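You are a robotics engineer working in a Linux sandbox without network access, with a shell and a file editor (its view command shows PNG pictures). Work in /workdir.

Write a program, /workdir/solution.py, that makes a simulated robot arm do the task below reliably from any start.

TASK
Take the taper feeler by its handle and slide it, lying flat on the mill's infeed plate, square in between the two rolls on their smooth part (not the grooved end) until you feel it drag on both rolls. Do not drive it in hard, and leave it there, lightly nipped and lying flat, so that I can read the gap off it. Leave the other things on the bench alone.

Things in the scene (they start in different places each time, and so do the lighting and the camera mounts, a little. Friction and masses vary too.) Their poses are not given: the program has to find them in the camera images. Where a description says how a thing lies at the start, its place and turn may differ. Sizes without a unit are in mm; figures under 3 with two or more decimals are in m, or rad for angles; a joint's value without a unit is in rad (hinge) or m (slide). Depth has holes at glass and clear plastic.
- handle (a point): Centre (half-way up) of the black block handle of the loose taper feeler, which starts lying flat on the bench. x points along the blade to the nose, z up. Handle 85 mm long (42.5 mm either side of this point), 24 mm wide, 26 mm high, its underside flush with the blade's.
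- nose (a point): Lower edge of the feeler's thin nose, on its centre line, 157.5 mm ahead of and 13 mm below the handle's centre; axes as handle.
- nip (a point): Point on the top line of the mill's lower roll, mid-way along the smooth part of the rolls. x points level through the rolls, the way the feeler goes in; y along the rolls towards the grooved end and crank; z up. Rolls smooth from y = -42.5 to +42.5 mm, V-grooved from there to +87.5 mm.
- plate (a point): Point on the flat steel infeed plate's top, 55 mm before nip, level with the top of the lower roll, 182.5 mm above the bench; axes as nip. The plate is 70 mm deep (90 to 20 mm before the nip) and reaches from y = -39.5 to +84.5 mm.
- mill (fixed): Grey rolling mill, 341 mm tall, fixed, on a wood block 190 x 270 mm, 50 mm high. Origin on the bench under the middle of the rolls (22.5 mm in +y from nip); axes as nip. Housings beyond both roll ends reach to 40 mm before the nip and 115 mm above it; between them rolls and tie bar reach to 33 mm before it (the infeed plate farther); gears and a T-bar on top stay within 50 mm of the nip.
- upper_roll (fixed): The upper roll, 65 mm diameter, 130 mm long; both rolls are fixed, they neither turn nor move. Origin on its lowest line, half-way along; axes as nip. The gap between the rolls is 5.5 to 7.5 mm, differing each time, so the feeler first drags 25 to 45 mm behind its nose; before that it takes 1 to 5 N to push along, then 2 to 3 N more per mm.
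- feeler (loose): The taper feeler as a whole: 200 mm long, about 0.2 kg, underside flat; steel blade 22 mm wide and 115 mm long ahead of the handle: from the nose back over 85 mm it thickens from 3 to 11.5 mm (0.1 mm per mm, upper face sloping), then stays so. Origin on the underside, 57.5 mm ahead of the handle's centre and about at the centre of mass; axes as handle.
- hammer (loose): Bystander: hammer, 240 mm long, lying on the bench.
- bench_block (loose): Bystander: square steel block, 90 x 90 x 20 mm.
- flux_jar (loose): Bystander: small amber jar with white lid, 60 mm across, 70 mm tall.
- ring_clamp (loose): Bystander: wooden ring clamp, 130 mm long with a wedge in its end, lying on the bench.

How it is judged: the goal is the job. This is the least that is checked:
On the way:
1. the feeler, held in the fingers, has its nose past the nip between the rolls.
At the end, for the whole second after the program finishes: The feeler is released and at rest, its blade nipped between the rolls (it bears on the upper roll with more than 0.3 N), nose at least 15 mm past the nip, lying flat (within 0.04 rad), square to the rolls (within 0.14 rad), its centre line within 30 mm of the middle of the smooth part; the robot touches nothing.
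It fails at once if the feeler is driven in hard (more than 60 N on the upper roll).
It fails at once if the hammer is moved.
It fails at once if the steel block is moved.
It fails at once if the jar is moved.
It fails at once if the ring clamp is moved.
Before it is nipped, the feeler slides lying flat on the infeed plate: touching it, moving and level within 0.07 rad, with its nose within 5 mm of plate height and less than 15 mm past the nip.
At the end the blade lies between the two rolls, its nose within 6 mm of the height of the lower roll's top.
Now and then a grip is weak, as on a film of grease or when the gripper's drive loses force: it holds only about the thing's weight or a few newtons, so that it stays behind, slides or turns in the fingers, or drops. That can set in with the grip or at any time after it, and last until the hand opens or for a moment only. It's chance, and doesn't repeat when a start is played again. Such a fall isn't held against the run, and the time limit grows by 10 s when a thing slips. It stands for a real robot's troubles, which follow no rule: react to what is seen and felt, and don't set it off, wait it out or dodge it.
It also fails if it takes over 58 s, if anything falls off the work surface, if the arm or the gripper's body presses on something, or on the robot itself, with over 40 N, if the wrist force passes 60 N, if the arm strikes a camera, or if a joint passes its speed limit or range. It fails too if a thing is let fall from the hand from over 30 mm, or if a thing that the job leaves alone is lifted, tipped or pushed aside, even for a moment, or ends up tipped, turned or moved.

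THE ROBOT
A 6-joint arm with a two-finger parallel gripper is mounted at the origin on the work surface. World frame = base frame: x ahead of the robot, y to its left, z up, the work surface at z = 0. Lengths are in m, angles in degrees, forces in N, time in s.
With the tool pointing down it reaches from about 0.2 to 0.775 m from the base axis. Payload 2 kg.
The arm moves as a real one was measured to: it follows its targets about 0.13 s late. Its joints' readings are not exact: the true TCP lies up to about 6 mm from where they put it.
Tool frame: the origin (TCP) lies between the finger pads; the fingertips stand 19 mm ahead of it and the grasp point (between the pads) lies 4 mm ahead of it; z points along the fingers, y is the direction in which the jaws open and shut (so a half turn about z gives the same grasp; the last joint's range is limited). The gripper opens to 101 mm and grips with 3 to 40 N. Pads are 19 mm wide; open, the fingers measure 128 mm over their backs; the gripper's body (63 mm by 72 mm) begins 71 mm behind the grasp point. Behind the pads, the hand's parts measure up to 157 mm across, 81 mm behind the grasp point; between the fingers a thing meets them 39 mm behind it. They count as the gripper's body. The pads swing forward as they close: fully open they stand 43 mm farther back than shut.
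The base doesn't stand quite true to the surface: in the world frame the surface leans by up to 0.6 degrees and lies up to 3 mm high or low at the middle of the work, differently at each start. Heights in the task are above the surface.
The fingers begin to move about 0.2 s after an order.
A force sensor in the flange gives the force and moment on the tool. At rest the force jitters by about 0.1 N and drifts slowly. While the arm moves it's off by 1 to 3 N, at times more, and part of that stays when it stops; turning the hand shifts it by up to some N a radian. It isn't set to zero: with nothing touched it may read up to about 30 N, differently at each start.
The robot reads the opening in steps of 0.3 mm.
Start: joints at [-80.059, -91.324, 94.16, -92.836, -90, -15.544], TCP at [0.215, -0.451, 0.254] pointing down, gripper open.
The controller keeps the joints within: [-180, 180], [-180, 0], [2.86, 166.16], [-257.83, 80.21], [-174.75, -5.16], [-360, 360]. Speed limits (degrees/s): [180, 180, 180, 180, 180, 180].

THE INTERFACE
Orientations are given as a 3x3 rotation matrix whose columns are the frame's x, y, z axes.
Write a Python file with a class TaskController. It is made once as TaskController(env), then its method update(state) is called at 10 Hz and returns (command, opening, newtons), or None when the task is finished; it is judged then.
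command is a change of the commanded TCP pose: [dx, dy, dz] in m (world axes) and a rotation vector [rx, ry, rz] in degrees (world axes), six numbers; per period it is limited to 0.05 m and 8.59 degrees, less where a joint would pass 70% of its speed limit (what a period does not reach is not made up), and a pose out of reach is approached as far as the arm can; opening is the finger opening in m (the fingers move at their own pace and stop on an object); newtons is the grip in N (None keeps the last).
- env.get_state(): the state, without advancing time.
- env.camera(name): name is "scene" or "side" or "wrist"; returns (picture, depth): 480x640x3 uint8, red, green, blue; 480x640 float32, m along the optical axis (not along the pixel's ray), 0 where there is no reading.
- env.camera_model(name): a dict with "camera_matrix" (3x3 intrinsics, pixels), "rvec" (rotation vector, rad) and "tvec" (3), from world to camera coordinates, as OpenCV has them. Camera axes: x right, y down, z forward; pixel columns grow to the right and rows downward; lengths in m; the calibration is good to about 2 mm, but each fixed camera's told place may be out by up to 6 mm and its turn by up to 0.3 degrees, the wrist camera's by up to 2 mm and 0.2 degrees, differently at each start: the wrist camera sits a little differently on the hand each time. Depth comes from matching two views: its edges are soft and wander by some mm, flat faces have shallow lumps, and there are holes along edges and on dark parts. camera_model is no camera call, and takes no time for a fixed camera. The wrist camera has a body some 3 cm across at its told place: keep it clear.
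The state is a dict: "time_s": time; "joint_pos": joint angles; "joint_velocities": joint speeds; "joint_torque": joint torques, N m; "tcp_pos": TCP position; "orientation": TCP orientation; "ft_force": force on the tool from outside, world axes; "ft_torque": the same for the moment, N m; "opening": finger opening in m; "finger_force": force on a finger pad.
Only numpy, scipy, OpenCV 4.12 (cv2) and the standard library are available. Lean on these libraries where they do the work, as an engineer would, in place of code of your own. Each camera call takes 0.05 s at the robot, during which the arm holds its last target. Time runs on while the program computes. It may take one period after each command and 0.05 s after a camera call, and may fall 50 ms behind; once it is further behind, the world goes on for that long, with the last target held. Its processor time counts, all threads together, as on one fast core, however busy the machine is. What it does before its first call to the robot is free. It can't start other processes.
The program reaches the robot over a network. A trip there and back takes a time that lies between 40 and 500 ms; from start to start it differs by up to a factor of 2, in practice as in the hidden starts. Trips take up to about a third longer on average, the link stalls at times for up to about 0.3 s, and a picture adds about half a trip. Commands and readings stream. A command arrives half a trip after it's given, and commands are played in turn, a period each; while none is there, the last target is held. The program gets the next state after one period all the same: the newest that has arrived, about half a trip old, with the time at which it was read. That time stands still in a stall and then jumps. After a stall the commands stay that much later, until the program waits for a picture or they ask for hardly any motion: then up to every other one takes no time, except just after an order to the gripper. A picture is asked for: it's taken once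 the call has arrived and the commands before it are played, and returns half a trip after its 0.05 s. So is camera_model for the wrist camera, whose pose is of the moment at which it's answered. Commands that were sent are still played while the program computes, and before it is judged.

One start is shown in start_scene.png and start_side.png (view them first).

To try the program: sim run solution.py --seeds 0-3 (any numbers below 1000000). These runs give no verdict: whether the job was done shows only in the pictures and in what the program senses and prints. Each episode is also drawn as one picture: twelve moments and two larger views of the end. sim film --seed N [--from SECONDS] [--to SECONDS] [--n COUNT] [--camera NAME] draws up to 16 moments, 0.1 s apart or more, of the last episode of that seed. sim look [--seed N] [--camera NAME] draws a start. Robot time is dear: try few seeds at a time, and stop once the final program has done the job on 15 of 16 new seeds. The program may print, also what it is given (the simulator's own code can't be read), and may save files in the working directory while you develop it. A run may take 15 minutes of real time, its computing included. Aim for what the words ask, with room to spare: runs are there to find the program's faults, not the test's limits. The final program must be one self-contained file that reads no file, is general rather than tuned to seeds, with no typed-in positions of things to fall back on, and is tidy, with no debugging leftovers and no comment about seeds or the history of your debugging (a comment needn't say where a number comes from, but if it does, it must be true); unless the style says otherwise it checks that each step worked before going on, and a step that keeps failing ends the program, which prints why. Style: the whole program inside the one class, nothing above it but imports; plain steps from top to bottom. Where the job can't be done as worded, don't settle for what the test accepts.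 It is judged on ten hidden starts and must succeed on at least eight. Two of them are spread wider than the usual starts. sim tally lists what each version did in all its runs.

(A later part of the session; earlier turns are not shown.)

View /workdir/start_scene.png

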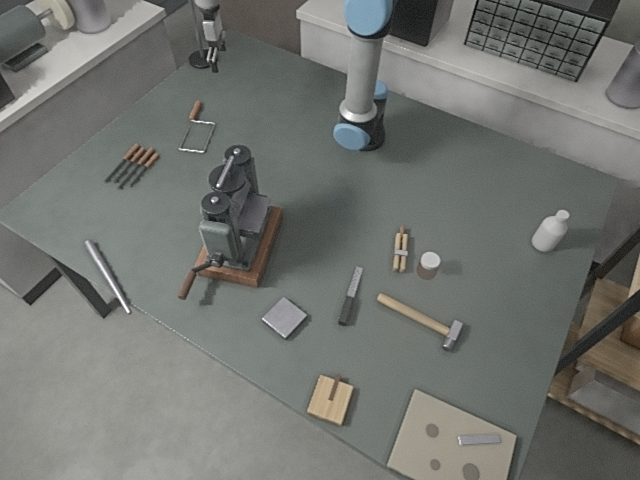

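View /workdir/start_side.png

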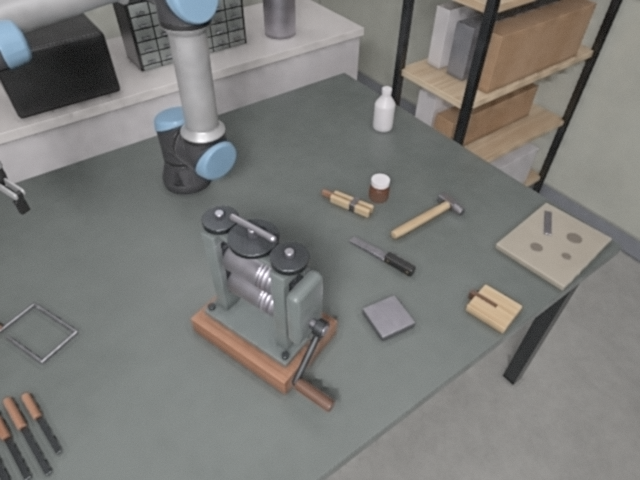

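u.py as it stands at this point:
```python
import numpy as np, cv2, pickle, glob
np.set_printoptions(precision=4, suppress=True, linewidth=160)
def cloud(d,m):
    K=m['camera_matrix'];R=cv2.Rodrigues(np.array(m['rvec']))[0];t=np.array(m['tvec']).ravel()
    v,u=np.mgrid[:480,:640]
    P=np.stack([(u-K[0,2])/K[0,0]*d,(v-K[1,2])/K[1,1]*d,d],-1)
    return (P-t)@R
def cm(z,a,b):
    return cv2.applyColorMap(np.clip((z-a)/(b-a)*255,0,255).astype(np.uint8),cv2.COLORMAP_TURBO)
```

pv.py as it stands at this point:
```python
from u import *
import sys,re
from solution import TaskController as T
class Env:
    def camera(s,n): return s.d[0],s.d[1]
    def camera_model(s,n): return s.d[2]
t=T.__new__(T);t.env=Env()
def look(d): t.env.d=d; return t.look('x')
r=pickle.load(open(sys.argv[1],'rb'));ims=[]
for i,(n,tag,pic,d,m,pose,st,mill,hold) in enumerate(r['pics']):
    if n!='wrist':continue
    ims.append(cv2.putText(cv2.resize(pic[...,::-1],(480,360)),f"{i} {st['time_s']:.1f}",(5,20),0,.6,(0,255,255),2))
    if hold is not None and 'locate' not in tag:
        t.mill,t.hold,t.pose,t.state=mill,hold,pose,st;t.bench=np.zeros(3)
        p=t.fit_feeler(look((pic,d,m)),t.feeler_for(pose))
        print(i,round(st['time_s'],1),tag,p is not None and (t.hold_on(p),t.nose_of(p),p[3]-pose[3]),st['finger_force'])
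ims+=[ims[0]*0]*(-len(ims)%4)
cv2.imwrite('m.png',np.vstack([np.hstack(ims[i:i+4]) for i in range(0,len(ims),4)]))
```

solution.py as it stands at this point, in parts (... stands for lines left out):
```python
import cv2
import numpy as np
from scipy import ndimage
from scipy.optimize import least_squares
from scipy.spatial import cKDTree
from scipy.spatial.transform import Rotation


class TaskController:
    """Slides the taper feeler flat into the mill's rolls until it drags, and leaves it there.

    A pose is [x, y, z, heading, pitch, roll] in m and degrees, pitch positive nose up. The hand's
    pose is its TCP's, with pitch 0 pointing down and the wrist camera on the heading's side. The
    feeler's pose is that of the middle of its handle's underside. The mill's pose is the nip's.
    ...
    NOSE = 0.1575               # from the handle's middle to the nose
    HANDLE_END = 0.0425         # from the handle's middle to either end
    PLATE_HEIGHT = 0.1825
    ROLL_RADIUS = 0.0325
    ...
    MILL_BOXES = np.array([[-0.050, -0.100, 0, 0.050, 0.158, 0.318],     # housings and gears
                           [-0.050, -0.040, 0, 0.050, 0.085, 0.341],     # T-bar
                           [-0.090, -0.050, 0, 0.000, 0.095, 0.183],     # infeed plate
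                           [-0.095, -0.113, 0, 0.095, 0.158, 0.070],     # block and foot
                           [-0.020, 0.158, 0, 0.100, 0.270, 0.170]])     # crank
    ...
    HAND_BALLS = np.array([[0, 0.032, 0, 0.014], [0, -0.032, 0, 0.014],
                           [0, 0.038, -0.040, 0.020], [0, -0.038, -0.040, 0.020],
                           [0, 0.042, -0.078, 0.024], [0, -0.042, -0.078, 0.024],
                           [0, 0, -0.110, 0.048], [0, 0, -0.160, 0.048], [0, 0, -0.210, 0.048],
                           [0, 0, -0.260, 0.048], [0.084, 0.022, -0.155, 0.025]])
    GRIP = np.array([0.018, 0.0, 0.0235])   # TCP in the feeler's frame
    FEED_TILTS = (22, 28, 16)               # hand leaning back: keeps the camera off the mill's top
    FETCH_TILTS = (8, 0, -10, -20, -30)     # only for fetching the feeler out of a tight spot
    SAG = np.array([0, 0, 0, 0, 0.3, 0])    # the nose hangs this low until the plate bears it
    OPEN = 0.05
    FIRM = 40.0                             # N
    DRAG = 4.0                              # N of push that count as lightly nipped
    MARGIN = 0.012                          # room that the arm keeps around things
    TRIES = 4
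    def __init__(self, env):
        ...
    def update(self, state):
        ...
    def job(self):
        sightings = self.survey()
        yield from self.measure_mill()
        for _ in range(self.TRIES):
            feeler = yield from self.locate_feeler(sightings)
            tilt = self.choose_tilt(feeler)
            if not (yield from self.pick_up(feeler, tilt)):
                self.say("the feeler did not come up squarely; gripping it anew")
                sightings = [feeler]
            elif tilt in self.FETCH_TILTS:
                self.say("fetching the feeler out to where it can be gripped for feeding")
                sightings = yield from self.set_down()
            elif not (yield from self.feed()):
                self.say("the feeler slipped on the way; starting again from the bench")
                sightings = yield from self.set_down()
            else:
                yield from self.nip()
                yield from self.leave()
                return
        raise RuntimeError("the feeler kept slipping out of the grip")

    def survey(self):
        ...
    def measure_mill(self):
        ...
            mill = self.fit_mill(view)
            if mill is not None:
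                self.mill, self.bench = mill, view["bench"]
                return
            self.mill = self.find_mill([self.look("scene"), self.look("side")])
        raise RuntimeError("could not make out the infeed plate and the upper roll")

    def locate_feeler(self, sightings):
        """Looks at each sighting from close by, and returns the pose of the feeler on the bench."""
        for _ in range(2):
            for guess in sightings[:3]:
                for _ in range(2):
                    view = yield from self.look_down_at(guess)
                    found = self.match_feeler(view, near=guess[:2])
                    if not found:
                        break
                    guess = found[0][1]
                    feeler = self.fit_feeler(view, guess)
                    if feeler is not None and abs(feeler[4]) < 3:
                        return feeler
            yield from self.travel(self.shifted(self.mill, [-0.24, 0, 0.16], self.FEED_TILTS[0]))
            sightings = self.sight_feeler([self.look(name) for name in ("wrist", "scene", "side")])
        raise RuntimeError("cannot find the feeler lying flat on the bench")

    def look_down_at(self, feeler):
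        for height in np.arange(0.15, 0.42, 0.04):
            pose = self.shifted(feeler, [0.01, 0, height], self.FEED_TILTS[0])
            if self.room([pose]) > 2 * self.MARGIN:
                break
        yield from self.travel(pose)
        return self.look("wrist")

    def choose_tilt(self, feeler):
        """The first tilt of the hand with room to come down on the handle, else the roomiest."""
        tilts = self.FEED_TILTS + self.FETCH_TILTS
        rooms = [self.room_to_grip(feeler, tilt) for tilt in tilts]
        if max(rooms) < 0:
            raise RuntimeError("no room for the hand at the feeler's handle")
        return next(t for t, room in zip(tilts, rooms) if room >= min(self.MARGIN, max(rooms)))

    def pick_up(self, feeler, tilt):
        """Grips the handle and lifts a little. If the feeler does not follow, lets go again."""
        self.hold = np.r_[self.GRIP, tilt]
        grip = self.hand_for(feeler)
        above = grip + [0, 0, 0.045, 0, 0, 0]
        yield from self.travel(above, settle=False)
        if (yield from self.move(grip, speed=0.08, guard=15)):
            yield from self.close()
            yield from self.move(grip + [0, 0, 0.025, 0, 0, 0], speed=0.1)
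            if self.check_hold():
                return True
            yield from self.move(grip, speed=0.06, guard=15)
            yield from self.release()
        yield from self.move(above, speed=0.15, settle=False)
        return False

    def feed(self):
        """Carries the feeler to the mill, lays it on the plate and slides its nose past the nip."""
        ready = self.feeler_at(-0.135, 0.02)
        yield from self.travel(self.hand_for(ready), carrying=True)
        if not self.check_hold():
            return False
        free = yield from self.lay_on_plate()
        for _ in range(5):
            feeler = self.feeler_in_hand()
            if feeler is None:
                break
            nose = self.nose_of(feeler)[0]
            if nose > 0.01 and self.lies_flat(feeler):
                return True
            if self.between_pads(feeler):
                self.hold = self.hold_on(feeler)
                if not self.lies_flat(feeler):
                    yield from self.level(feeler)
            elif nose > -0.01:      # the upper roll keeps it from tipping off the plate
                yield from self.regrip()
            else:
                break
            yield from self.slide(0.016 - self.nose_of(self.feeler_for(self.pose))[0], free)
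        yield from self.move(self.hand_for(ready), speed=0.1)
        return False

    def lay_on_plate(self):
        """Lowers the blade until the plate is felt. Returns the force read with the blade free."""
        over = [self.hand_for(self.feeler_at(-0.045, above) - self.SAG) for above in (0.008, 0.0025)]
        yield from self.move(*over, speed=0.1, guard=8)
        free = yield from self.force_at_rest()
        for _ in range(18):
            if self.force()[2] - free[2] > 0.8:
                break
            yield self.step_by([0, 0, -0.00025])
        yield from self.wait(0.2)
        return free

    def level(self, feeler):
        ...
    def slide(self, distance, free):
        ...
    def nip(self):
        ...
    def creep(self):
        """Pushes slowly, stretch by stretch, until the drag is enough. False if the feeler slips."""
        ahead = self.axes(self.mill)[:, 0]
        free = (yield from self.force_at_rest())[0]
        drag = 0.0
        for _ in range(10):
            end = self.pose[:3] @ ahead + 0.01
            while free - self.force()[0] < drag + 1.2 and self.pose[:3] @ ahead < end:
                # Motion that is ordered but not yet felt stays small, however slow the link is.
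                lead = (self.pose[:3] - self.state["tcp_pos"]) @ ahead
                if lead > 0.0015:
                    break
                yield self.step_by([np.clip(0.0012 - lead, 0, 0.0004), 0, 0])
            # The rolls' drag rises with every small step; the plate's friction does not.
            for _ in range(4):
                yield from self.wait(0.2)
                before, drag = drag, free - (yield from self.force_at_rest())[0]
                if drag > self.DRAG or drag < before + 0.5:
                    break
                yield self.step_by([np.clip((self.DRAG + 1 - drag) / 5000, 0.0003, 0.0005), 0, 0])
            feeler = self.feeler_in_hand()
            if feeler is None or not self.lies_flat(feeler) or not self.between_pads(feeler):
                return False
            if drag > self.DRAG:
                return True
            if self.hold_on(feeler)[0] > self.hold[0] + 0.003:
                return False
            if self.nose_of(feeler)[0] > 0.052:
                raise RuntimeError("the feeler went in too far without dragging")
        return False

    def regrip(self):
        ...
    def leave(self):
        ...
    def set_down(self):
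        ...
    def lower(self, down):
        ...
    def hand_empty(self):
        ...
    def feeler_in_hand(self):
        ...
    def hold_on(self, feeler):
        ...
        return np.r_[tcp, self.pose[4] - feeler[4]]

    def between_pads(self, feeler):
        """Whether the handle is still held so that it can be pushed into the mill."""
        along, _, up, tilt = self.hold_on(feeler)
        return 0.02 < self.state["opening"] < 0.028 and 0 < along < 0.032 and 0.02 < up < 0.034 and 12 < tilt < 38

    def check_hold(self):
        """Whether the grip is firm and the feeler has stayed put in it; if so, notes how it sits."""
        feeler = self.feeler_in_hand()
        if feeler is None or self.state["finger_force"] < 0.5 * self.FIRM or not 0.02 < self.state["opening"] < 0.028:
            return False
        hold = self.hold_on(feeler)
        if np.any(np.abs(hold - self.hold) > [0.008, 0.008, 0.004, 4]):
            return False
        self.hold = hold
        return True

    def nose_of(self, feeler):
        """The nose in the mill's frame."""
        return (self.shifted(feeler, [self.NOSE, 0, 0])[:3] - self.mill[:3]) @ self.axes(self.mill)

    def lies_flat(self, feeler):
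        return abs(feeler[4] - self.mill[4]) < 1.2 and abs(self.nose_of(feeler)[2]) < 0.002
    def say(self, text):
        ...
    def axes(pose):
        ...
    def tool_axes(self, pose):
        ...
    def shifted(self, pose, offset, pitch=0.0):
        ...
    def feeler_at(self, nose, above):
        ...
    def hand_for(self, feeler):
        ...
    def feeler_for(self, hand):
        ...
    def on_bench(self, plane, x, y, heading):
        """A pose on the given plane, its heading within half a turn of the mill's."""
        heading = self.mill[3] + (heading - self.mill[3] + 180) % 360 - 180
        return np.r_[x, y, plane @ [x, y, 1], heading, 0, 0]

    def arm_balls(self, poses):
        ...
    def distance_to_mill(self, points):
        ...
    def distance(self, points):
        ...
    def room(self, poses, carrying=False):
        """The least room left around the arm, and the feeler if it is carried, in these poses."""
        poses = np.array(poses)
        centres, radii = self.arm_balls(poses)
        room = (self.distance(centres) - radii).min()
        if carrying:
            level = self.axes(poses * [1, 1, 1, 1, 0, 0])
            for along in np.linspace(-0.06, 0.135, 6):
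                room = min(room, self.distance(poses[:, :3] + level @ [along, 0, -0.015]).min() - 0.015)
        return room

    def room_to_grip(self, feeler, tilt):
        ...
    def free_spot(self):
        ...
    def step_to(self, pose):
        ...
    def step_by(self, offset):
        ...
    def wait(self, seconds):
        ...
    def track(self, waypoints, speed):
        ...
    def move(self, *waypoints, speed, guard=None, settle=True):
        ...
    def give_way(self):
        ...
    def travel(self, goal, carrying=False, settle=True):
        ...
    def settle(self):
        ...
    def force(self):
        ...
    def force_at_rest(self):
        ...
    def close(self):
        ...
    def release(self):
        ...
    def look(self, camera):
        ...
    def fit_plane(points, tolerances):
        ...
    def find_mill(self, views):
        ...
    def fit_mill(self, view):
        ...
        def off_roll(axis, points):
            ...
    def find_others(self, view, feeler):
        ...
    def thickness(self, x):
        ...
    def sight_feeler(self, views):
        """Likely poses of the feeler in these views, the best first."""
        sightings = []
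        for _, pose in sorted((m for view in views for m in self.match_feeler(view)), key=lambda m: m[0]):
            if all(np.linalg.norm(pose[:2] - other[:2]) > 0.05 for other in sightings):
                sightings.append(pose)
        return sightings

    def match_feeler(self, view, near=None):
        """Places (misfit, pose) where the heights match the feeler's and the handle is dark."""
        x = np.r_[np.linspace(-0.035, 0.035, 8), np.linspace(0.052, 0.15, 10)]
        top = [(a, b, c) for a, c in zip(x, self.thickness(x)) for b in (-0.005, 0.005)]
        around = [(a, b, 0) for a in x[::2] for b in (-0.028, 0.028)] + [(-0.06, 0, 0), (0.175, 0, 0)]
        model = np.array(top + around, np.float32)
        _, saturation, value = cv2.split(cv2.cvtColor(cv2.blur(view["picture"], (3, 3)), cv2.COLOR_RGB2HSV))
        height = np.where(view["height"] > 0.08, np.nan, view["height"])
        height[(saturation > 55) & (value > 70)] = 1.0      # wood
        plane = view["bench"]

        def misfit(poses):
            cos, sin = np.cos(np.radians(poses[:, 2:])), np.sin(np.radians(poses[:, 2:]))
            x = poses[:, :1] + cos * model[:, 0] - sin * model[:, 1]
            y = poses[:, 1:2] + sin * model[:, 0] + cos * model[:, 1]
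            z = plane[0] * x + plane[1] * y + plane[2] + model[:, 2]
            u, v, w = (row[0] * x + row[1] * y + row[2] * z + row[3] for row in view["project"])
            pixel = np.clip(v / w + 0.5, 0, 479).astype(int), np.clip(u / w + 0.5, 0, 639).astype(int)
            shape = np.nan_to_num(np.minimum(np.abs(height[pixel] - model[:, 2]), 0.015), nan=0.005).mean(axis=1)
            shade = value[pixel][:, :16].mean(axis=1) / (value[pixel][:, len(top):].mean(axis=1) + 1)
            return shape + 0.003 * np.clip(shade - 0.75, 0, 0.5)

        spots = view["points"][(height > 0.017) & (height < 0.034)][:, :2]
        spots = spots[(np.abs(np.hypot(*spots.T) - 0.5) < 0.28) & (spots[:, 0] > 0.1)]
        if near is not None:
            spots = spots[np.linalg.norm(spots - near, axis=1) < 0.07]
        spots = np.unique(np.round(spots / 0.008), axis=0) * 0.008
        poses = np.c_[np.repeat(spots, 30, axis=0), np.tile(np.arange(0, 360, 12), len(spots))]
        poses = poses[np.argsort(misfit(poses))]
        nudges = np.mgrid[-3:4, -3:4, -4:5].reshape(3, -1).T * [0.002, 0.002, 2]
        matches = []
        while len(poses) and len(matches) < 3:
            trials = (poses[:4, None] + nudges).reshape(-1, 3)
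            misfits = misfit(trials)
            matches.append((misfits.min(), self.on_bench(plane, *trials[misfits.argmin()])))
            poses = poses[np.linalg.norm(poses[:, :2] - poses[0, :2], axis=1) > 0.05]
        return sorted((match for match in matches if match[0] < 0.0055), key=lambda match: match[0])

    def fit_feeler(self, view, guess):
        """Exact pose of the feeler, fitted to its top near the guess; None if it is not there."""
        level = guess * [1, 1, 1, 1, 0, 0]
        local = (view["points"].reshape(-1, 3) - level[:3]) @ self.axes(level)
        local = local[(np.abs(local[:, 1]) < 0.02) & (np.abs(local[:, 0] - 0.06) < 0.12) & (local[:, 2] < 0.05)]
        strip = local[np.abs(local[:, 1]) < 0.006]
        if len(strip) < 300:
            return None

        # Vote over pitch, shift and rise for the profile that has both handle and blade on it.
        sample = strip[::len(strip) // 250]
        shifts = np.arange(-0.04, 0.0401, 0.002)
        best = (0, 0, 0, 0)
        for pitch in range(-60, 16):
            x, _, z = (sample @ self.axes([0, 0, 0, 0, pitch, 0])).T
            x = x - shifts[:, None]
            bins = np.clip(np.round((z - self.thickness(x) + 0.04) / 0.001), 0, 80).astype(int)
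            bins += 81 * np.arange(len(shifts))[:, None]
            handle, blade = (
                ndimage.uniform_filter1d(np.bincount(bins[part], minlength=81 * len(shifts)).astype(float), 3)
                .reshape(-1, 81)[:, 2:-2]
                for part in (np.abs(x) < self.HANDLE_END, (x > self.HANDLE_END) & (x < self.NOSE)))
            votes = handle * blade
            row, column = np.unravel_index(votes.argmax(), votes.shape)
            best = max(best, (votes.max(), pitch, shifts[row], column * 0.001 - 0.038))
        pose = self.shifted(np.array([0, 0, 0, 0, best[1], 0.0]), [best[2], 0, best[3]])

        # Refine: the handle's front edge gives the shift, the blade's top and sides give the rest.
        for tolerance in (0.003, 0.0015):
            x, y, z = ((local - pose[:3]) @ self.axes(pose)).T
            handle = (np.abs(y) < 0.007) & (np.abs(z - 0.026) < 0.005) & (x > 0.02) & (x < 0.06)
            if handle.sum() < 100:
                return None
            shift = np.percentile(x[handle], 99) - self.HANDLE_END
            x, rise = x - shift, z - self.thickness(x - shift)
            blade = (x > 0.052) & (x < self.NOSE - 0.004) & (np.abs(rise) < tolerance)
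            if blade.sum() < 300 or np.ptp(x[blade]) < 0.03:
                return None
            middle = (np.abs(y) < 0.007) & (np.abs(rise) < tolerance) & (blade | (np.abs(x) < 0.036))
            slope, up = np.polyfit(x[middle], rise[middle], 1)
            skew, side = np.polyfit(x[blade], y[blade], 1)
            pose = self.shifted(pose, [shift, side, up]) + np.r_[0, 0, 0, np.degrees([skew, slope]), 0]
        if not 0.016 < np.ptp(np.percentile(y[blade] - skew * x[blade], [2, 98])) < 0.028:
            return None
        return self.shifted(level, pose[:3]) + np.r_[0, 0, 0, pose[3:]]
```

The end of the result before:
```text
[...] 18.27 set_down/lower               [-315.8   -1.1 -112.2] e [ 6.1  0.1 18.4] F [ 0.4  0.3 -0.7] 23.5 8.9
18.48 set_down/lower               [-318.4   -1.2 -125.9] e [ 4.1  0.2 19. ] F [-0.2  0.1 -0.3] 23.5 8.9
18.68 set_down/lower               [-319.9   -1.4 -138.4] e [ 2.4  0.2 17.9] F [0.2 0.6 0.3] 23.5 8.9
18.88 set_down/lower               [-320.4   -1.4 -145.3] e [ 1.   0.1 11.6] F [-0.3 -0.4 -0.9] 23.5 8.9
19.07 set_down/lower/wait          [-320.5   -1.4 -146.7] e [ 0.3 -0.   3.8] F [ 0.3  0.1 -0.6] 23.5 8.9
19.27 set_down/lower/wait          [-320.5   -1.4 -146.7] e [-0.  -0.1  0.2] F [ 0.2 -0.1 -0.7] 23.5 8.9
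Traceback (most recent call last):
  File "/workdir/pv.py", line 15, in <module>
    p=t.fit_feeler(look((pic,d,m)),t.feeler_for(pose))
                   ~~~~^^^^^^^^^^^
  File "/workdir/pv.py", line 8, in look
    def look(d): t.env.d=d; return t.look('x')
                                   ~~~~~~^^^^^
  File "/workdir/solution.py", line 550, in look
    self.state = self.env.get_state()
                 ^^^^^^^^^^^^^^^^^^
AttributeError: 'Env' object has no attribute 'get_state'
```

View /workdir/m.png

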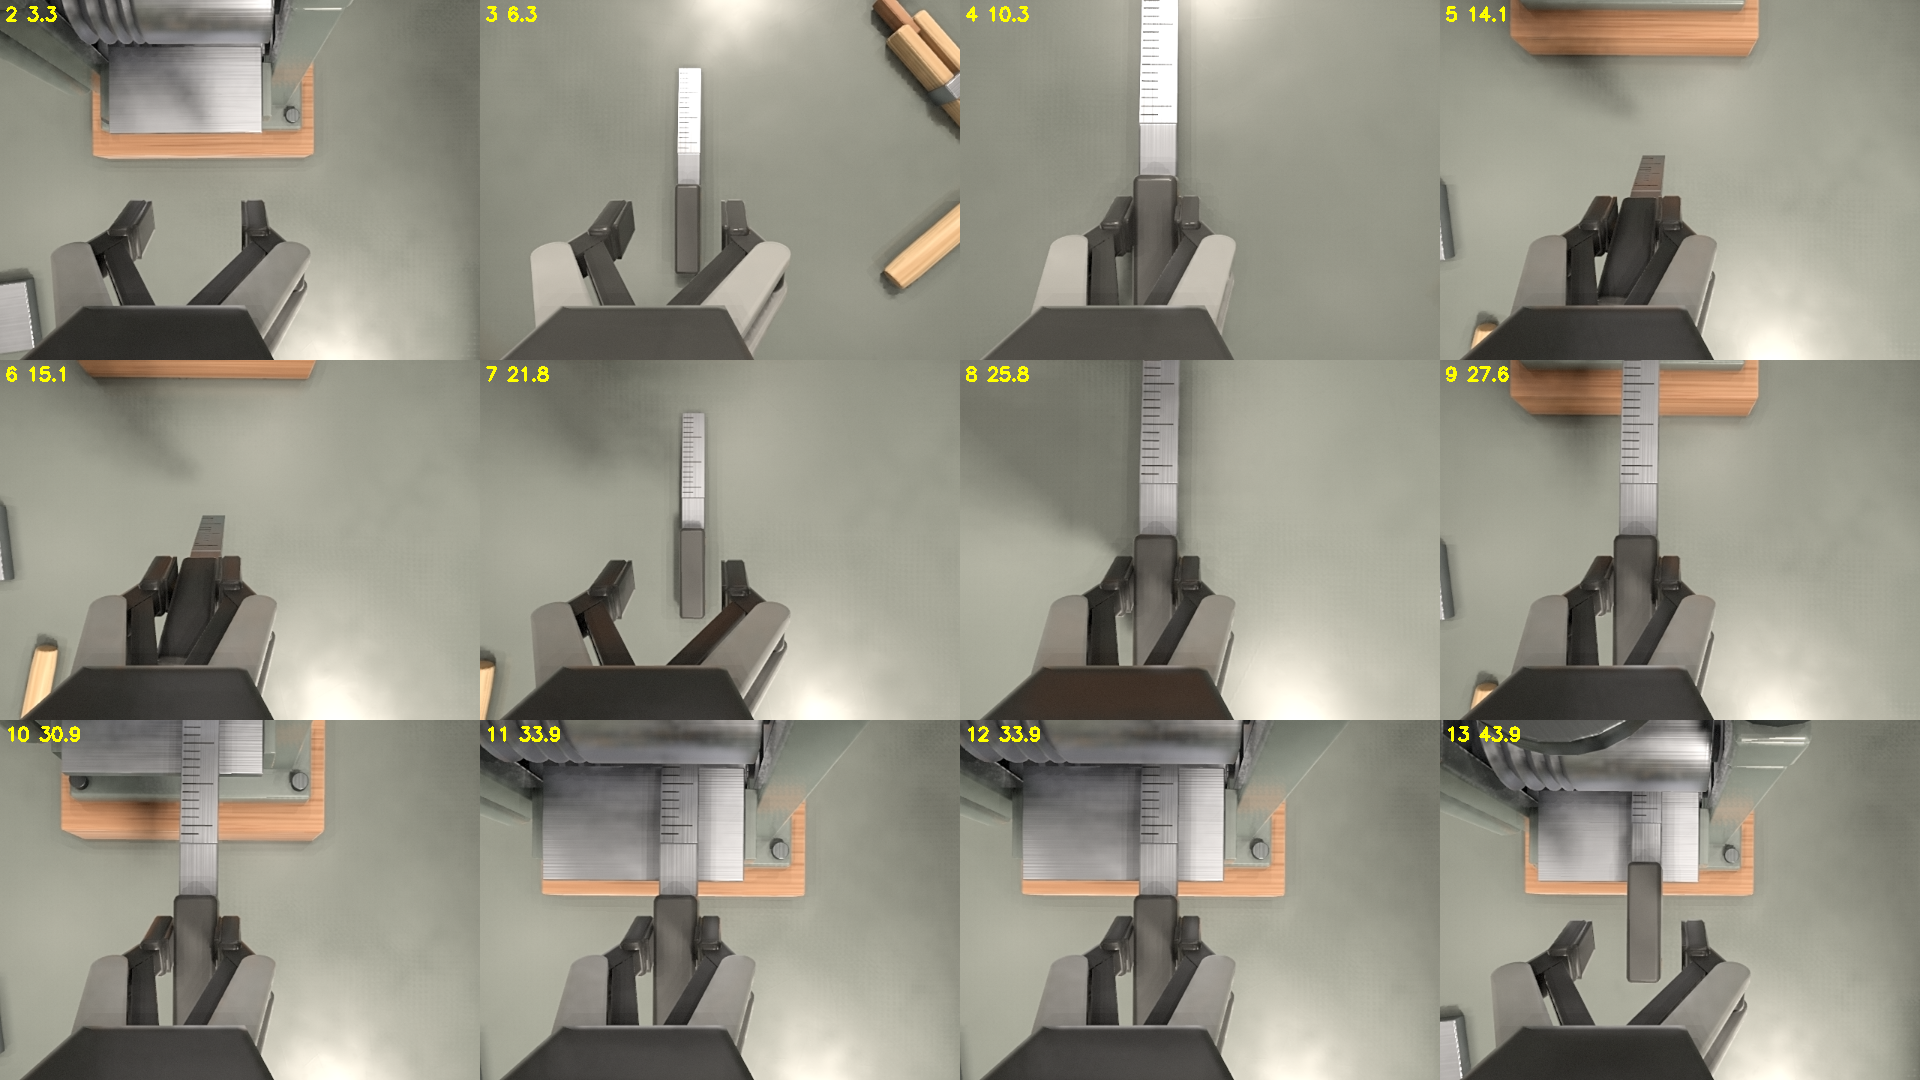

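```bash
cd /workdir; python3 - <<'E'
s=open('solution.py').read()
def cut(a,b,new):
    global s
    i=s.index(a);j=s.index(b);s=s[:i]+new+s[j:]
def rep(a,b):
    global s
    assert s.count(a)==1,a
    s=s.replace(a,b)
cut('    def locate_feeler(','    def feed(self','''    def locate_feeler(self, sightings):
        """Looks at each sighting from close by, and returns the feeler's pose."""
        for last_round in (False, True):
            for guess in sightings[:2]:
                for _ in range(2):
                    view = yield from self.look_down_at(guess)
                    if not self.leans(guess):
                        found = self.match_feeler(view, near=guess[:2])
                        if not found or found[0][0] > 0.0038:
                            break
                        guess = found[0][1]
                    feeler = self.fit_feeler(view, guess)
                    if feeler is not None:
                        return feeler
            if not last_round:
                yield from self.travel(self.shifted(self.mill, [-0.24, 0, 0.16], self.FEED_TILTS[0]))
                views = [self.look(camera) for camera in ("wrist", "scene", "side")]
                sightings = self.sight_leaning(views[0]) + self.sight_feeler(views)
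        raise RuntimeError("cannot find the feeler lying face up")

    def look_down_at(self, feeler):
        tilt = min(self.FEED_TILTS[0], self.STEEPEST - feeler[4])
        for height in np.arange(0.15, 0.42, 0.04):
            pose = self.shifted(feeler, [0.06 if self.leans(feeler) else 0.01, 0, height], tilt)
            if self.room([pose]) > 2 * self.MARGIN:
                break
        yield from self.travel(pose)
        return self.look("wrist")

    def choose_tilt(self, feeler):
        """The first tilt of the hand with room to come down on the handle, else the roomiest."""
        tilts = [tilt for tilt in self.FEED_TILTS + self.FETCH_TILTS if feeler[4] + tilt <= self.STEEPEST]
        rooms = [self.room_to_grip(feeler, tilt) for tilt in tilts]
        if not tilts or max(rooms) < 0:
            raise RuntimeError("no room for the hand at the feeler's handle")
        return next(tilt for tilt, room in zip(tilts, rooms) if room >= min(self.MARGIN, max(rooms)))

    def pick_up(self, feeler, tilt):
        """Grips the handle and lifts it a little. If the feeler does not follow, lets go again."""
        self.hold = np.r_[self.GRIP, tilt]
        grip = self.hand_for(feeler)
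        above = self.hand_for(self.shifted(feeler, [0, 0, 0.045]))
        yield from self.travel(above, settle=False)
        if (yield from self.move(grip, speed=0.08, guard=15)):
            yield from self.close()
            off_support = self.axes(feeler)[:, 2] * [0.08, 0.08, 0] if self.leans(feeler) else np.zeros(3)
            yield from self.move(grip + np.r_[off_support + [0, 0, 0.015], 0, 0, 0], speed=0.1)
            lifted = self.feeler_in_hand()
            if self.held_firmly(lifted):
                self.hold = self.hold_on(lifted)
                return True
            if lifted is not None and not self.hand_empty():
                # Only as far down as the handle has come up: it may have slid in the fingers.
                back = feeler[:3] + [0, 0, 0.003] - lifted[:3]
                yield from self.move(self.pose + np.r_[back[:2], min(back[2], 0), 0, 0, 0], speed=0.03, guard=8)
            yield from self.release()
        yield from self.move(above, speed=0.15, settle=False)
        return False

''')
rep('''        if not self.check_hold():
            return False
        free''','''        feeler = self.feeler_in_hand()
        if not self.held_firmly(feeler):
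            return False
        self.hold = self.hold_on(feeler)
        free''')
cut('    def check_hold(','    def nose_of(','''    def held_firmly(self, feeler):
        """Whether the fingers press as they should and the feeler has stayed put in them."""
        return (feeler is not None and self.state["finger_force"] > 0.5 * self.FIRM
                and 0.02 < self.state["opening"] < 0.028
                and np.all(np.abs(self.hold_on(feeler) - self.hold) < [0.008, 0.008, 0.004, 3]))

    @staticmethod
    def leans(feeler):
        return abs(feeler[4]) > 3

''')
rep("            elif tilt in self.FETCH_TILTS:","            elif tilt in self.FETCH_TILTS:")
rep("    SAG =","    STEEPEST = 50                           # the hand's greatest pitch\n    SAG =")
rep('''            level = self.axes(poses * [1, 1, 1, 1, 0, 0])
            for along in np.linspace(-0.06, 0.135, 6):
                room = min(room, self.distance(poses[:, :3] + level @ [along, 0, -0.015]).min() - 0.015)''',
'''            feelers = self.axes(poses - [0, 0, 0, 0, self.hold[3], 0])
            for along in np.linspace(-0.06, 0.135, 6):
                room = min(room, self.distance(poses[:, :3] + feelers @ [along, 0, -0.015]).min() - 0.015)''')
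rep('''        heading = self.mill[3] + (heading - self.mill[3] + 180) % 360 - 180
        return np.r_[x, y, plane @ [x, y, 1], heading, 0, 0]
''','''        return np.r_[x, y, plane @ [x, y, 1], self.unwound(heading), 0, 0]

    def pointing(self, place, direction):
        """A pose with its x along the given unit vector and its y level."""
        heading, pitch = np.degrees([np.arctan2(direction[1], direction[0]), np.arcsin(direction[2])])
        return np.r_[place, self.unwound(heading), pitch, 0]

    def unwound(self, heading):
        """The same heading within half a turn of the mill's, which keeps the last joint in range."""
        return self.mill[3] + (heading - self.mill[3] + 180) % 360 - 180
''')
rep('''        """A pose on the given plane, its heading within half a turn of the mill's."""\n''','')
rep('''    def match_feeler(''','''    def sight_leaning(self, view):
        """Rough pose, in a list, of a fallen feeler that leans nose up on the mill."""
        points = np.nan_to_num(view["points"][::2, ::2])
        height = view["height"][::2, ::2]
        x, y, _ = np.moveaxis((points - self.mill[:3]) @ self.axes(self.mill), -1, 0)
        mask = (height > 0.01) & (height < 0.21) & (np.abs(x + 0.2) < 0.11) & (np.abs(y) < 0.14)
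        mask[mask] = self.distance(points[mask]) > 0.012
        labels, count = ndimage.label(ndimage.binary_opening(mask, iterations=2))
        for label in range(1, count + 1):
            part = points[labels == label]
            centre = part.mean(axis=0)
            direction = np.linalg.svd(part - centre, full_matrices=False)[2][0]
            direction *= np.sign(direction[2])
            along = (part - centre) @ direction
            if len(part) > 150 and np.ptp(along) > 0.06 and height[labels == label].max() > 0.04:
                handle_top = self.pointing(centre + direction * (along.min() + self.HANDLE_END), direction)
                return [self.shifted(handle_top, [0, 0, -0.026], 6)]
        return []

    def match_feeler(''')
rep('''        level = guess * [1, 1, 1, 1, 0, 0]
        local = (view["points"].reshape(-1, 3) - level[:3]) @ self.axes(level)''','''        local = (view["points"].reshape(-1, 3) - guess[:3]) @ self.axes(guess)''')
rep("range(-60, 16)","range(-70, 21)")
cut('''            x, rise = x - shift''','''        return self.shifted(level, pose[:3])''','''            x, rise = x - shift, z - self.thickness(x - shift)
            top = (np.abs(rise) < tolerance) & (x > -0.036) & (x < self.NOSE - 0.004) & (np.abs(x - 0.044) > 0.008)
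            if (top & (x > self.HANDLE_END)).sum() < 300:
                return None
            left, edges, _ = binned_statistic(x[top], y[top], "max", np.arange(-0.036, 0.157, 0.004))
            right = binned_statistic(x[top], y[top], "min", edges)[0]
            whole = np.abs(left - right - 0.0225) < 0.0045
            if (whole & (edges[1:] > 0.052)).sum() < 5:
                return None
            skew, side = np.polyfit(edges[1:][whole] - 0.002, (left + right)[whole] / 2, 1)
            top &= np.abs(y) < 0.007
            slope, up = np.polyfit(x[top], rise[top], 1)
            pose = self.shifted(pose, [shift, side, up]) + np.r_[0, 0, 0, np.degrees([skew, slope]), 0]
''')
rep("        return self.shifted(level, pose[:3]) + np.r_[0, 0, 0, pose[3:]]","        return self.pointing(self.shifted(guess, pose[:3])[:3], self.axes(guess) @ self.axes(pose)[:, 0])")
rep("from scipy.spatial.transform import Rotation\n","from scipy.spatial.transform import Rotation\nfrom scipy.stats import binned_statistic\n")
rep("(0.008, 0.0025)]","(0.008, 0.002)]")
open('solution.py','w').write(s)
p=open('pv.py').read().replace("class Env:","class Env:\n    def get_state(s): return t.state")
open('pv.py','w').write(p)
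E
cat > c7.py <<'E'
from u import *
import time
from solution import TaskController as T
from scipy.spatial import cKDTree
class Env:
    def get_state(s): return t.state
    def camera(s,n): return s.d[0],s.d[1]
    def camera_model(s,n): return s.d[2]
t=T.__new__(T);t.env=Env();t.bench=np.zeros(3)
def look(d): t.env.d=d; return t.look('x')
for f in sorted(glob.glob('data/r_*')):
    r=pickle.load(open(f,'rb'));print(f);t.mill=r['mill'];t.state=None
    V=[look(p[2:5]) for p in r['pics'][:2]]
    print('   ',[[round(a*1000,1) for a,p in t.match_feeler(v)] for v in V]);t.others=t.find_others(V[0],t.sight_feeler(V)[0]);out=[]
    for i,(n,tag,pic,d,m,pose,st,mill,hold) in enumerate(r['pics']):
        if n!='wrist' or i<3:continue
        t.hold,t.pose,t.state=hold,pose,st;v=look((pic,d,m))
        if 'locate' in tag:
            L=t.sight_leaning(v);mm=t.match_feeler(v,pose[:2]);p=t.fit_feeler(v,(L or [mm[0][1]])[0]) if L or mm else None
            out.append(('loc',L,[round(float(a)*1000,1) for a,_ in mm[:2]],p))
        else:
            p=t.fit_feeler(v,t.feeler_for(pose) if 'leave' not in tag else g);g=t.feeler_for(pose)
            out.append(None if p is None else (tag[:4],round(float(p[3]-pose[3]),1),round(float(t.hold_on(p)[3]),1)))
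    print('   ',out)
E
python3 c7.py 2>&1 | sed 's/np.float64//g'
```

```text
data/r_471_11.pkl
    [[(3.2), (4.3), (4.4)], [(4.3), (4.8), (4.8)]]
    [('loc', [array([   0.458 ,    0.1752,    0.0649, -149.4224,   80.1838,    0.    ])], [0.7, 4.1], None), ('pick', -0.7, 22.2), ('feed', -0.4, 22.2), ('feed', -0.4, 21.8), ('feed', -1.0, 21.9), ('feed', -0.6, 22.0), ('leav', 0.2, 22.0)]
data/r_473_108.pkl
    [[(4.4), (4.5), (4.5)], [(3.1), (4.4), (5.3)]]
    [('loc', [], [0.9, 4.3], array([  0.4398,   0.3616,  -0.0012, -76.2911,   0.0426,   0.    ])), ('pick', -1.3, 22.2), ('feed', -0.3, 86.8), ('set_', -1.0, 86.8), ('loc', [], [5.1, 5.3], None), ('loc', [], [0.7, 4.8], array([  0.4028,   0.2548,  -0.0015, -75.0746,   0.0615,   0.    ])), ('pick', -1.1, 22.2), ('feed', 0.2, 22.2), ('feed', 0.0, 21.9), ('feed', -0.6, 22.0), ('nip/', -0.2, 22.0), ('leav', 0.5, 22.1)]
data/r_490_111.pkl
    [[(3.0), (4.6), (4.8)], [(4.2), (4.4), (4.9)]]
    [('loc', [], [0.9, 4.0], array([   0.566 ,    0.3116,    0.0076, -170.4867,   -0.3513,    0.    ])), ('pick', -0.2, 22.2), ('feed', -0.1, 22.2), ('feed', -0.2, 21.8), None, ('loc', [array([  0.4384,   0.0151,   0.0481, -64.835 ,  68.9055,   0.    ])], [5.3], array([  0.4352,   0.0221,   0.0484, -64.2655,  69.2305,   0.    ])), ('loc', [], [4.4, 4.6], None), ('loc', [], [4.3, 4.4], None), ('loc', [array([  0.4386,   0.0186,   0.0484, -62.9897,  76.519 ,   0.    ])], [4.3, 4.8], array([  0.4319,   0.0335,   0.0077, -66.3427,  82.7476,   0.    ])), ('loc', [array([  0.4443,   0.0207,   0.0494, -50.4335,  76.7961,   0.    ])], [4.3, 4.8], None), ('loc', [], [4.4, 4.7], None), ('loc', [], [4.3, 4.6], None), ('loc', [array([  0.4376,   0.0163,   0.0462, -64.2781,  68.8338,   0.    ])], [5.0], None)]
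data/r_515_17.pkl
    [[(3.7), (4.9), (5.1)], [(3.6), (4.4), (4.5)]]
    [('loc', [], [1.4, 4.1], array([  0.4451,   0.3681,   0.0073, -92.6697,  -0.294 ,   0.    ])), ('pick', -0.7, 22.2), ('feed', 0.1, 22.3), ('feed', -0.1, 21.7), ('feed', -0.5, 19.0), ('feed', -0.5, 18.8), ('nip/', -0.7, 18.8), ('nip/', -0.6, 18.9), ('leav', 0.2, 18.9)]
data/r_519_268.pkl
    [[(3.6), (5.0), (5.3)], [(3.1), (4.4), (4.5)]]
    [('loc', [], [0.8, 4.0], array([   0.5132,    0.2318,    0.0014, -205.0987,   -0.0338,    0.    ])), ('pick', -0.8, 22.1), ('feed', 0.3, 22.2), ('feed', 0.2, 21.8), ('feed', 0.1, 21.8), ('feed', -0.1, 21.8), ('leav', 0.8, 21.9)]
data/r_542_251.pkl
    [[(2.5), (5.2), (5.3)], [(2.6), (4.6), (4.6)]]
    [('loc', [], [0.6, 4.4], array([   0.5215,    0.2271,    0.0037, -216.0442,   -0.5091,    0.    ])), ('pick', -0.7, 32.1), ('loc', [], [0.7, 4.4], array([   0.5217,    0.2282,    0.0038, -216.2582,   -0.5731,    0.    ])), ('pick', -1.1, 22.2), ('feed', -0.2, 22.3), ('feed', 0.1, 21.9), ('feed', -0.4, 21.9), ('feed', -0.1, 21.9), ('leav', 0.7, 22.0)]
data/r_568_135.pkl
    [[(3.1), (4.5), (4.5)], [(2.1), (4.7), (4.9)]]
    [('loc', [array([ 0.4838,  0.1238,  0.0695, -9.8717, 82.2891,  0.    ])], [1.0, 4.0], None), ('pick', -1.2, 22.2), ('feed', 0.3, 87.6), ('set_', -1.2, 87.6), ('loc', [], [0.9, 4.7], array([  0.4977,   0.1997,   0.0037, -77.6772,  -0.6339,   0.    ])), ('pick', -1.1, 22.3), ('feed', -0.9, 22.3), ('feed', -1.1, 21.8), ('feed', -1.0, 21.9), ('nip/', -1.0, 21.9), ('nip/', -1.8, 21.9), ('nip/', -1.8, 22.0), ('leav', -0.0, 21.9)]
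data/r_568_204.pkl
    [[(3.2), (4.2), (4.6)], [(3.0), (4.3), (5.0)]]
    [('loc', [], [0.6, 4.3], array([   0.4947,    0.1261,    0.0039, -215.8987,    0.095 ,    0.    ])), ('pick', -0.1, 22.2), ('feed', -0.6, 83.4), ('set_', -0.4, 83.4), ('loc', [], [0.6, 4.1], array([  0.4776,   0.1209,   0.0042, -73.7395,  -0.3045,   0.    ])), ('pick', -0.5, 22.2), ('feed', -1.4, 22.2), ('feed', -0.6, 21.9), ('feed', -1.8, 21.8), ('feed', -1.4, 21.8), ('leav', -0.1, 21.9)]
data/r_604_54.pkl
    [[(3.5), (4.4), (4.9)], [(3.0), (4.4), (4.4)]]
    [('loc', [], [0.9, 3.9], array([  0.4646,   0.28  ,   0.0091, -41.8451,  -0.2823,   0.    ])), ('pick', -0.1, 22.2), ('feed', -0.2, 22.2), ('feed', -0.2, 21.9), ('feed', -0.3, 21.9), ('feed', -0.4, 21.9), ('leav', 0.4, 22.0)]
data/r_633_231.pkl
    [[(3.5), (4.8), (4.8)], [(1.9), (4.6), (4.9)]]
    [('loc', [], [1.1, 4.3], array([   0.6735,    0.141 ,    0.0076, -201.8554,   -0.8522,    0.    ])), ('pick', -0.5, 22.2), None, ('loc', [], [3.1, 5.3], array([   0.5952,    0.0879,    0.0069, -117.3597,   -0.2129,    0.    ])), ('loc', [array([ 0.6238,  0.0663,  0.0753, 57.6243, 81.7207,  0.    ])], [1.2, 4.5], None), ('pick', -0.5, 22.2), ('feed', -0.2, 22.2), ('feed', -0.1, 21.8), ('feed', -0.4, 21.8), ('feed', -0.5, 21.9), ('leav', 0.3, 21.9)]
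data/r_682_89.pkl
    [[(2.3), (4.4), (4.9)], [(4.1), (4.1), (4.9)]]
    [('loc', [array([ 0.6416,  0.1274,  0.0562, 69.9269, 86.0605,  0.    ])], [0.8, 4.2], None), ('pick', -0.0, 22.2), ('feed', 0.0, 22.3), ('feed', -0.2, 21.9), ('feed', -0.5, 21.9), ('feed', -0.5, 21.9), ('leav', 0.3, 21.9)]
```

```bash
cd /workdir; cat > c8.py <<'E'
from u import *
src=open('solution.py').read()
class Env:
    def get_state(s): return None
    def camera(s,n): return s.d[0],s.d[1]
    def camera_model(s,n): return s.d[2]
def mk(s):
    ns={};exec(s,ns);T=ns['TaskController'];t=T.__new__(T);t.env=Env();t.bench=np.zeros(3);return t
t=mk(src)
def look(d): t.env.d=d; return t.look('x')
D=[]
for f in sorted(glob.glob('data/r_*')):
    r=pickle.load(open(f,'rb'));D.append((r['mill'],[look(p[2:5]) for p in r['pics'][:2]],r['pics'][4][5][:2]))
old='height = np.where(view["height"] > 0.08, np.nan, view["height"])'
blur='height = cv2.medianBlur(np.nan_to_num(view["height"], nan=1.0).astype(np.float32), 3)\n        height[height > 0.08] = np.nan'
sh='np.nan_to_num(np.minimum(np.abs(height[pixel] - model[:, 2]), 0.015), nan=0.005).mean(axis=1)'
sq='np.sqrt(np.nan_to_num(np.minimum(np.abs(height[pixel] - model[:, 2]), 0.012), nan=0.005).__pow__(2).mean(axis=1))'
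V={'base':src,'blur':src.replace(old,blur),'blur+shade':src.replace(old,blur).replace("0.003 * np.clip(shade - 0.75, 0, 0.5)","0.004 * np.clip(shade - 0.55, 0, 0.5)"),
 'blur+blade':src.replace(old,blur).replace("return shape + 0.003 * np.clip(shade - 0.75, 0, 0.5)","c = np.abs(value[pixel][:, 16:36].astype(float) / (value[pixel][:, 44:54].mean(axis=1, keepdims=True) + 1) - 1).clip(0,.2).mean(axis=1)\n            return shape + 0.004 * np.clip(shade - 0.55, 0, 0.5) + 0.006*(.2-c)")}
for k,s in V.items():
    t2=mk(s.replace('match[0] < 0.0055','match[0] < 0.1'));print(k);R=[]
    for mill,views,xy in D:
        t2.mill=mill;row=[]
        for v in views:
            m=t2.match_feeler(v)
            row+=[min([a for a,p in m if np.linalg.norm(p[:2]-xy)<.04]+[.0099]),min([a for a,p in m if np.linalg.norm(p[:2]-xy)>.07]+[.0099])]
        R.append(row)
    print((np.array(R).T*1000).round(1))
E
python3 c8.py
```

```text
base
[[3.2 4.4 3.  3.7 3.6 2.5 3.1 3.2 3.5 3.5 2.3]
 [4.3 4.5 4.6 4.9 5.  5.2 4.5 4.2 4.4 4.8 4.4]
 [4.3 3.1 4.9 3.6 3.1 2.6 2.1 3.  3.  1.9 9.9]
 [4.8 4.4 4.2 4.4 4.4 4.6 4.7 4.3 4.4 4.6 4.1]]
blur
[[2.9 4.7 2.8 3.6 3.9 2.  3.  2.8 3.  3.2 2.1]
 [4.2 4.3 4.6 4.8 5.1 4.6 4.4 4.2 4.2 4.9 4.5]
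 [4.2 2.8 5.  3.5 3.  2.2 1.7 2.9 3.  1.6 9.9]
 [4.7 4.5 4.2 4.3 4.4 4.5 4.6 4.1 4.2 4.7 4.1]]
blur+shade
[[3.8 5.2 3.5 3.9 4.4 2.9 3.6 3.6 4.  3.6 2.4]
 [5.1 4.7 5.5 5.7 5.9 5.9 5.3 5.1 4.9 5.8 5.6]
 [5.1 3.6 5.6 4.3 3.9 2.5 2.1 3.9 3.8 2.2 9.9]
 [5.2 5.4 5.2 5.2 5.3 5.2 5.6 5.  4.9 5.4 5. ]]
blur+blade
[[3.8 5.2 3.7 4.  4.4 3.4 3.6 3.6 4.  3.6 3.2]
 [5.6 4.8 5.3 5.8 5.9 6.  5.5 5.4 5.  5.8 6.3]
 [5.5 3.6 9.9 4.4 3.9 3.2 2.7 4.1 3.8 2.2 9.9]
 [5.6 5.6 5.3 5.6 5.5 6.1 5.9 5.  4.7 5.5 5.2]]
```

```bash
cd /workdir; cat >> c8.py <<'E'
rows=[]
for mill,views,xy in D[:5]:
    r=[]
    for v in views:
        X,Y=np.meshgrid(np.arange(-.17,.17,.001)+xy[0],np.arange(.17,-.17,-.001)+xy[1]);pl=v['bench']
        G=np.stack([X,Y,X*pl[0]+Y*pl[1]+pl[2]+.018,X*0+1],-1)@v['project'].T
        uv=(G[...,:2]/G[...,2:]).astype(np.float32)
        hsv=cv2.cvtColor(cv2.blur(v["picture"], (3, 3)), cv2.COLOR_RGB2HSV)
        a=cm(np.nan_to_num(v['height']),-.005,.035);a[np.isnan(v['height'])]=0;a[(hsv[...,1]>55)&(hsv[...,2]>70)]=255
        r+=[cv2.remap(v['picture'][...,::-1].copy(),uv,None,1),cv2.remap(a,uv,None,0)]
    rows.append(np.hstack(r))
cv2.imwrite('m.png',np.vstack(rows))
E
python3 c8.py >/dev/null
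```

View /workdir/m.png

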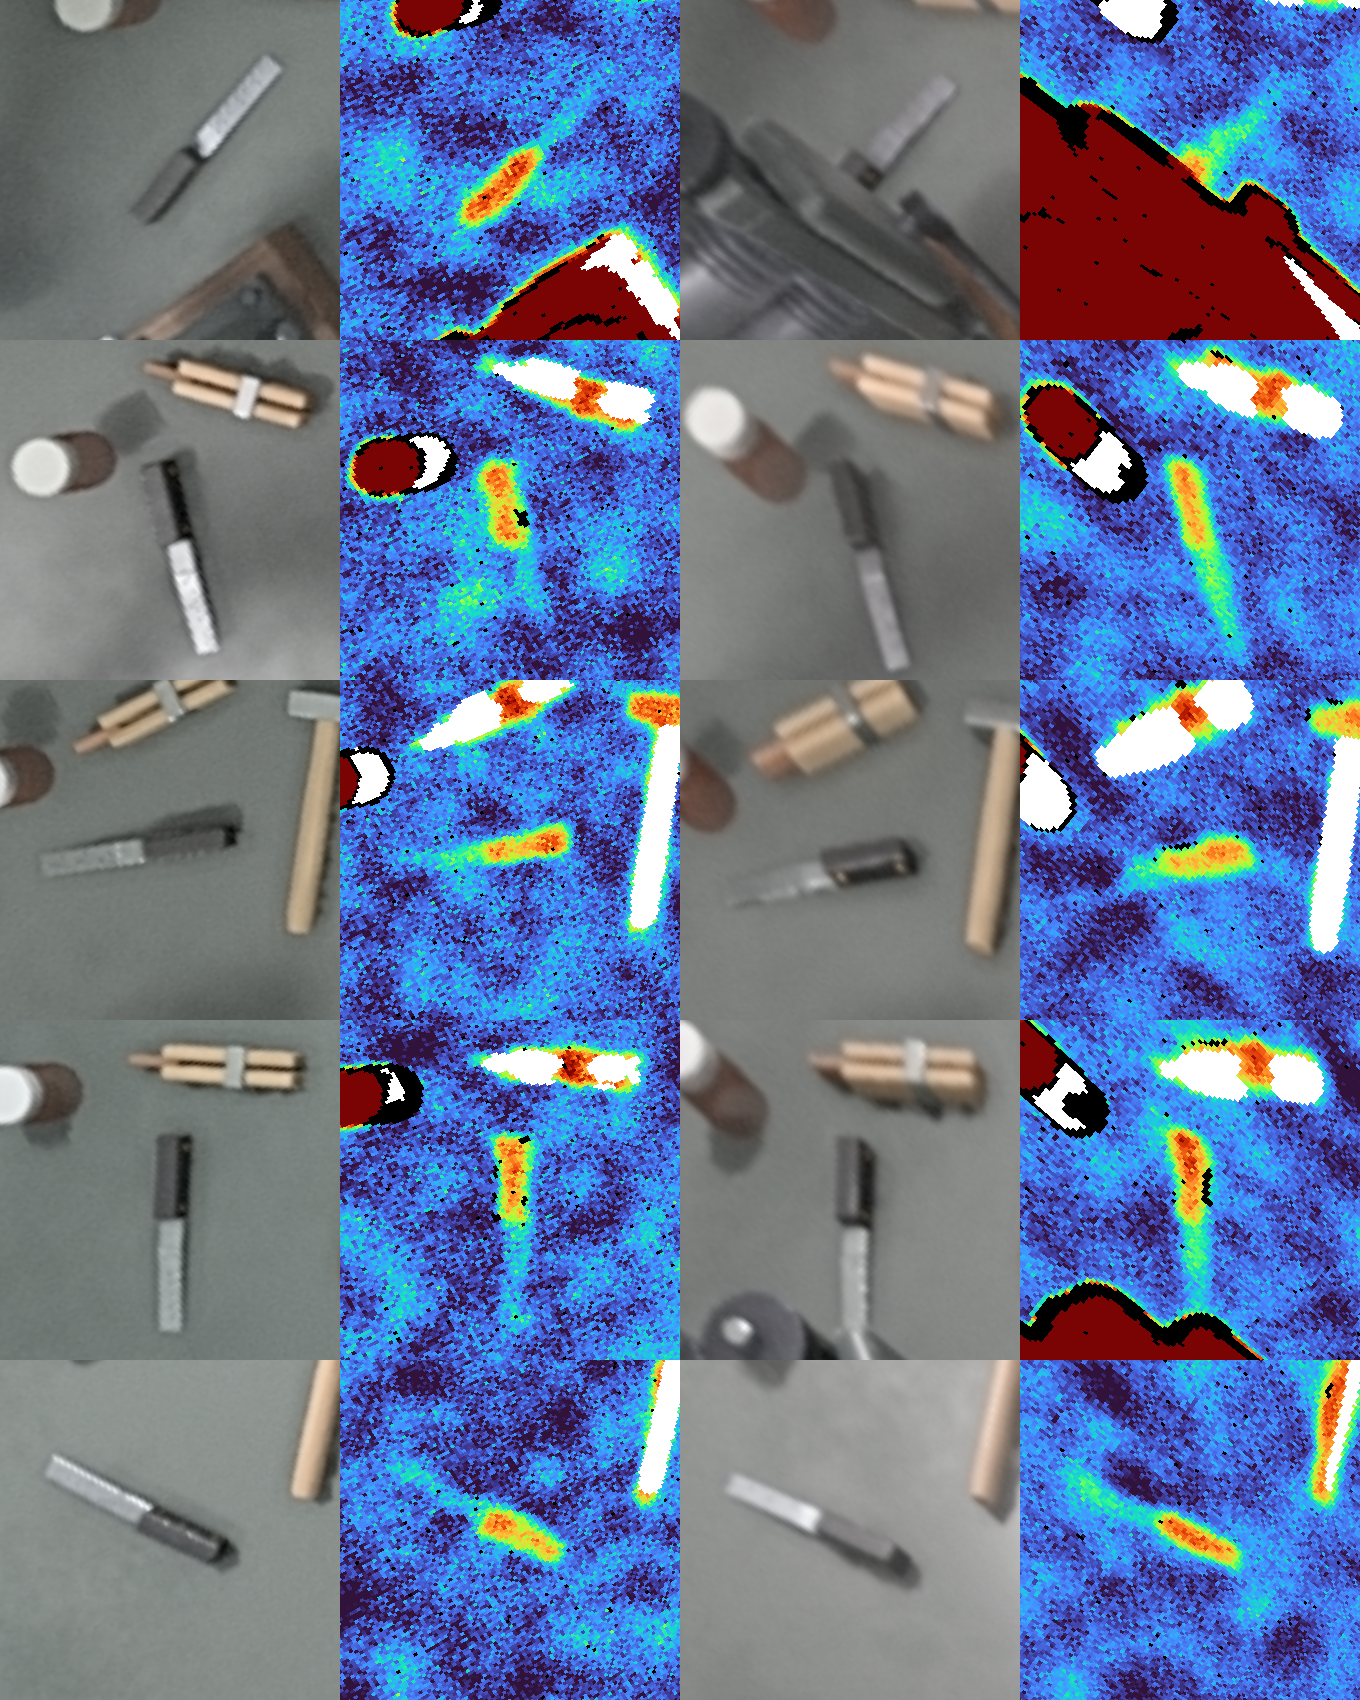

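```bash
cd /workdir; python3 - <<'E'
s=open('c8.py').read()
a=s.index("V={");b=s.index("for k,s in V")
s=s[:a]+'''
def var(dead,wide,w,shade):
    s=src.replace(old,blur).replace("(-0.028, 0.028)] + [(-0.06, 0, 0)",f"(-{wide}, {wide})] + [(-0.068, 0, 0)")
    s=s.replace(sh,f"np.average(np.nan_to_num(np.clip(np.abs(height[pixel] - model[:, 2]) - {dead}, 0, 0.012), nan=0.005),axis=1,weights=np.where(model[:,2]>.02,{w},1))")
    return s.replace("0.003 * np.clip(shade - 0.75, 0, 0.5)",shade)
V={str(a):var(*a) for a in [(.003,.036,1,"0.003 * np.clip(shade - 0.75, 0, 0.5)"),(.003,.036,2,"0.003 * np.clip(shade - 0.75, 0, 0.5)"),(.004,.036,2,"0.004 * np.clip(shade - 0.65, 0, 0.5)"),(.004,.04,1,"0.004 * np.clip(shade - 0.65, 0, 0.5)")]}
'''+s[b:s.index('rows=[]')]
open('c8.py','w').write(s)
E
python3 c8.py
```

```text
(0.003, 0.036, 1, '0.003 * np.clip(shade - 0.75, 0, 0.5)')
[[0.8 1.8 0.6 1.  1.3 0.2 0.6 0.5 0.7 0.9 0.3]
 [3.  3.1 3.4 3.4 3.6 3.4 3.7 2.5 3.  9.9 3.8]
 [2.7 0.5 2.1 1.2 0.8 0.5 0.3 1.1 1.5 0.2 3. ]
 [3.4 3.4 3.  2.8 2.9 2.7 3.8 2.6 3.2 3.5 3.1]]
(0.003, 0.036, 2, '0.003 * np.clip(shade - 0.75, 0, 0.5)')
[[0.7 1.7 0.8 1.1 1.6 0.2 0.6 0.7 0.7 1.  0.4]
 [3.3 3.5 3.8 3.5 4.1 4.1 4.1 3.1 3.1 4.1 3.9]
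 [3.3 0.7 2.2 1.1 0.8 0.6 0.3 1.2 1.3 0.2 3.1]
 [3.7 3.8 3.6 3.8 2.6 2.8 3.6 2.8 3.1 3.7 3.4]]
(0.004, 0.036, 2, '0.004 * np.clip(shade - 0.65, 0, 0.5)')
[[0.7 1.4 0.6 0.6 1.2 0.4 0.3 0.5 1.  0.6 0.2]
 [3.4 3.9 3.9 3.5 4.  4.3 4.2 3.5 3.1 3.5 4.1]
 [3.5 0.6 1.8 1.3 0.9 0.3 0.2 1.5 1.2 0.1 3.1]
 [3.7 3.9 3.7 3.9 3.  9.9 3.6 2.8 3.2 9.9 4.1]]
(0.004, 0.04, 1, '0.004 * np.clip(shade - 0.65, 0, 0.5)')
[[0.7 1.1 0.4 0.4 0.9 0.4 0.3 0.3 0.9 0.5 0.1]
 [3.2 3.2 3.6 3.6 4.  3.4 4.  2.9 3.1 3.4 4. ]
 [2.9 0.5 1.3 1.1 0.9 0.2 0.1 1.4 1.4 0.1 2.7]
 [3.4 3.7 3.3 2.9 3.3 2.8 3.7 2.7 3.2 3.6 3.6]]
```

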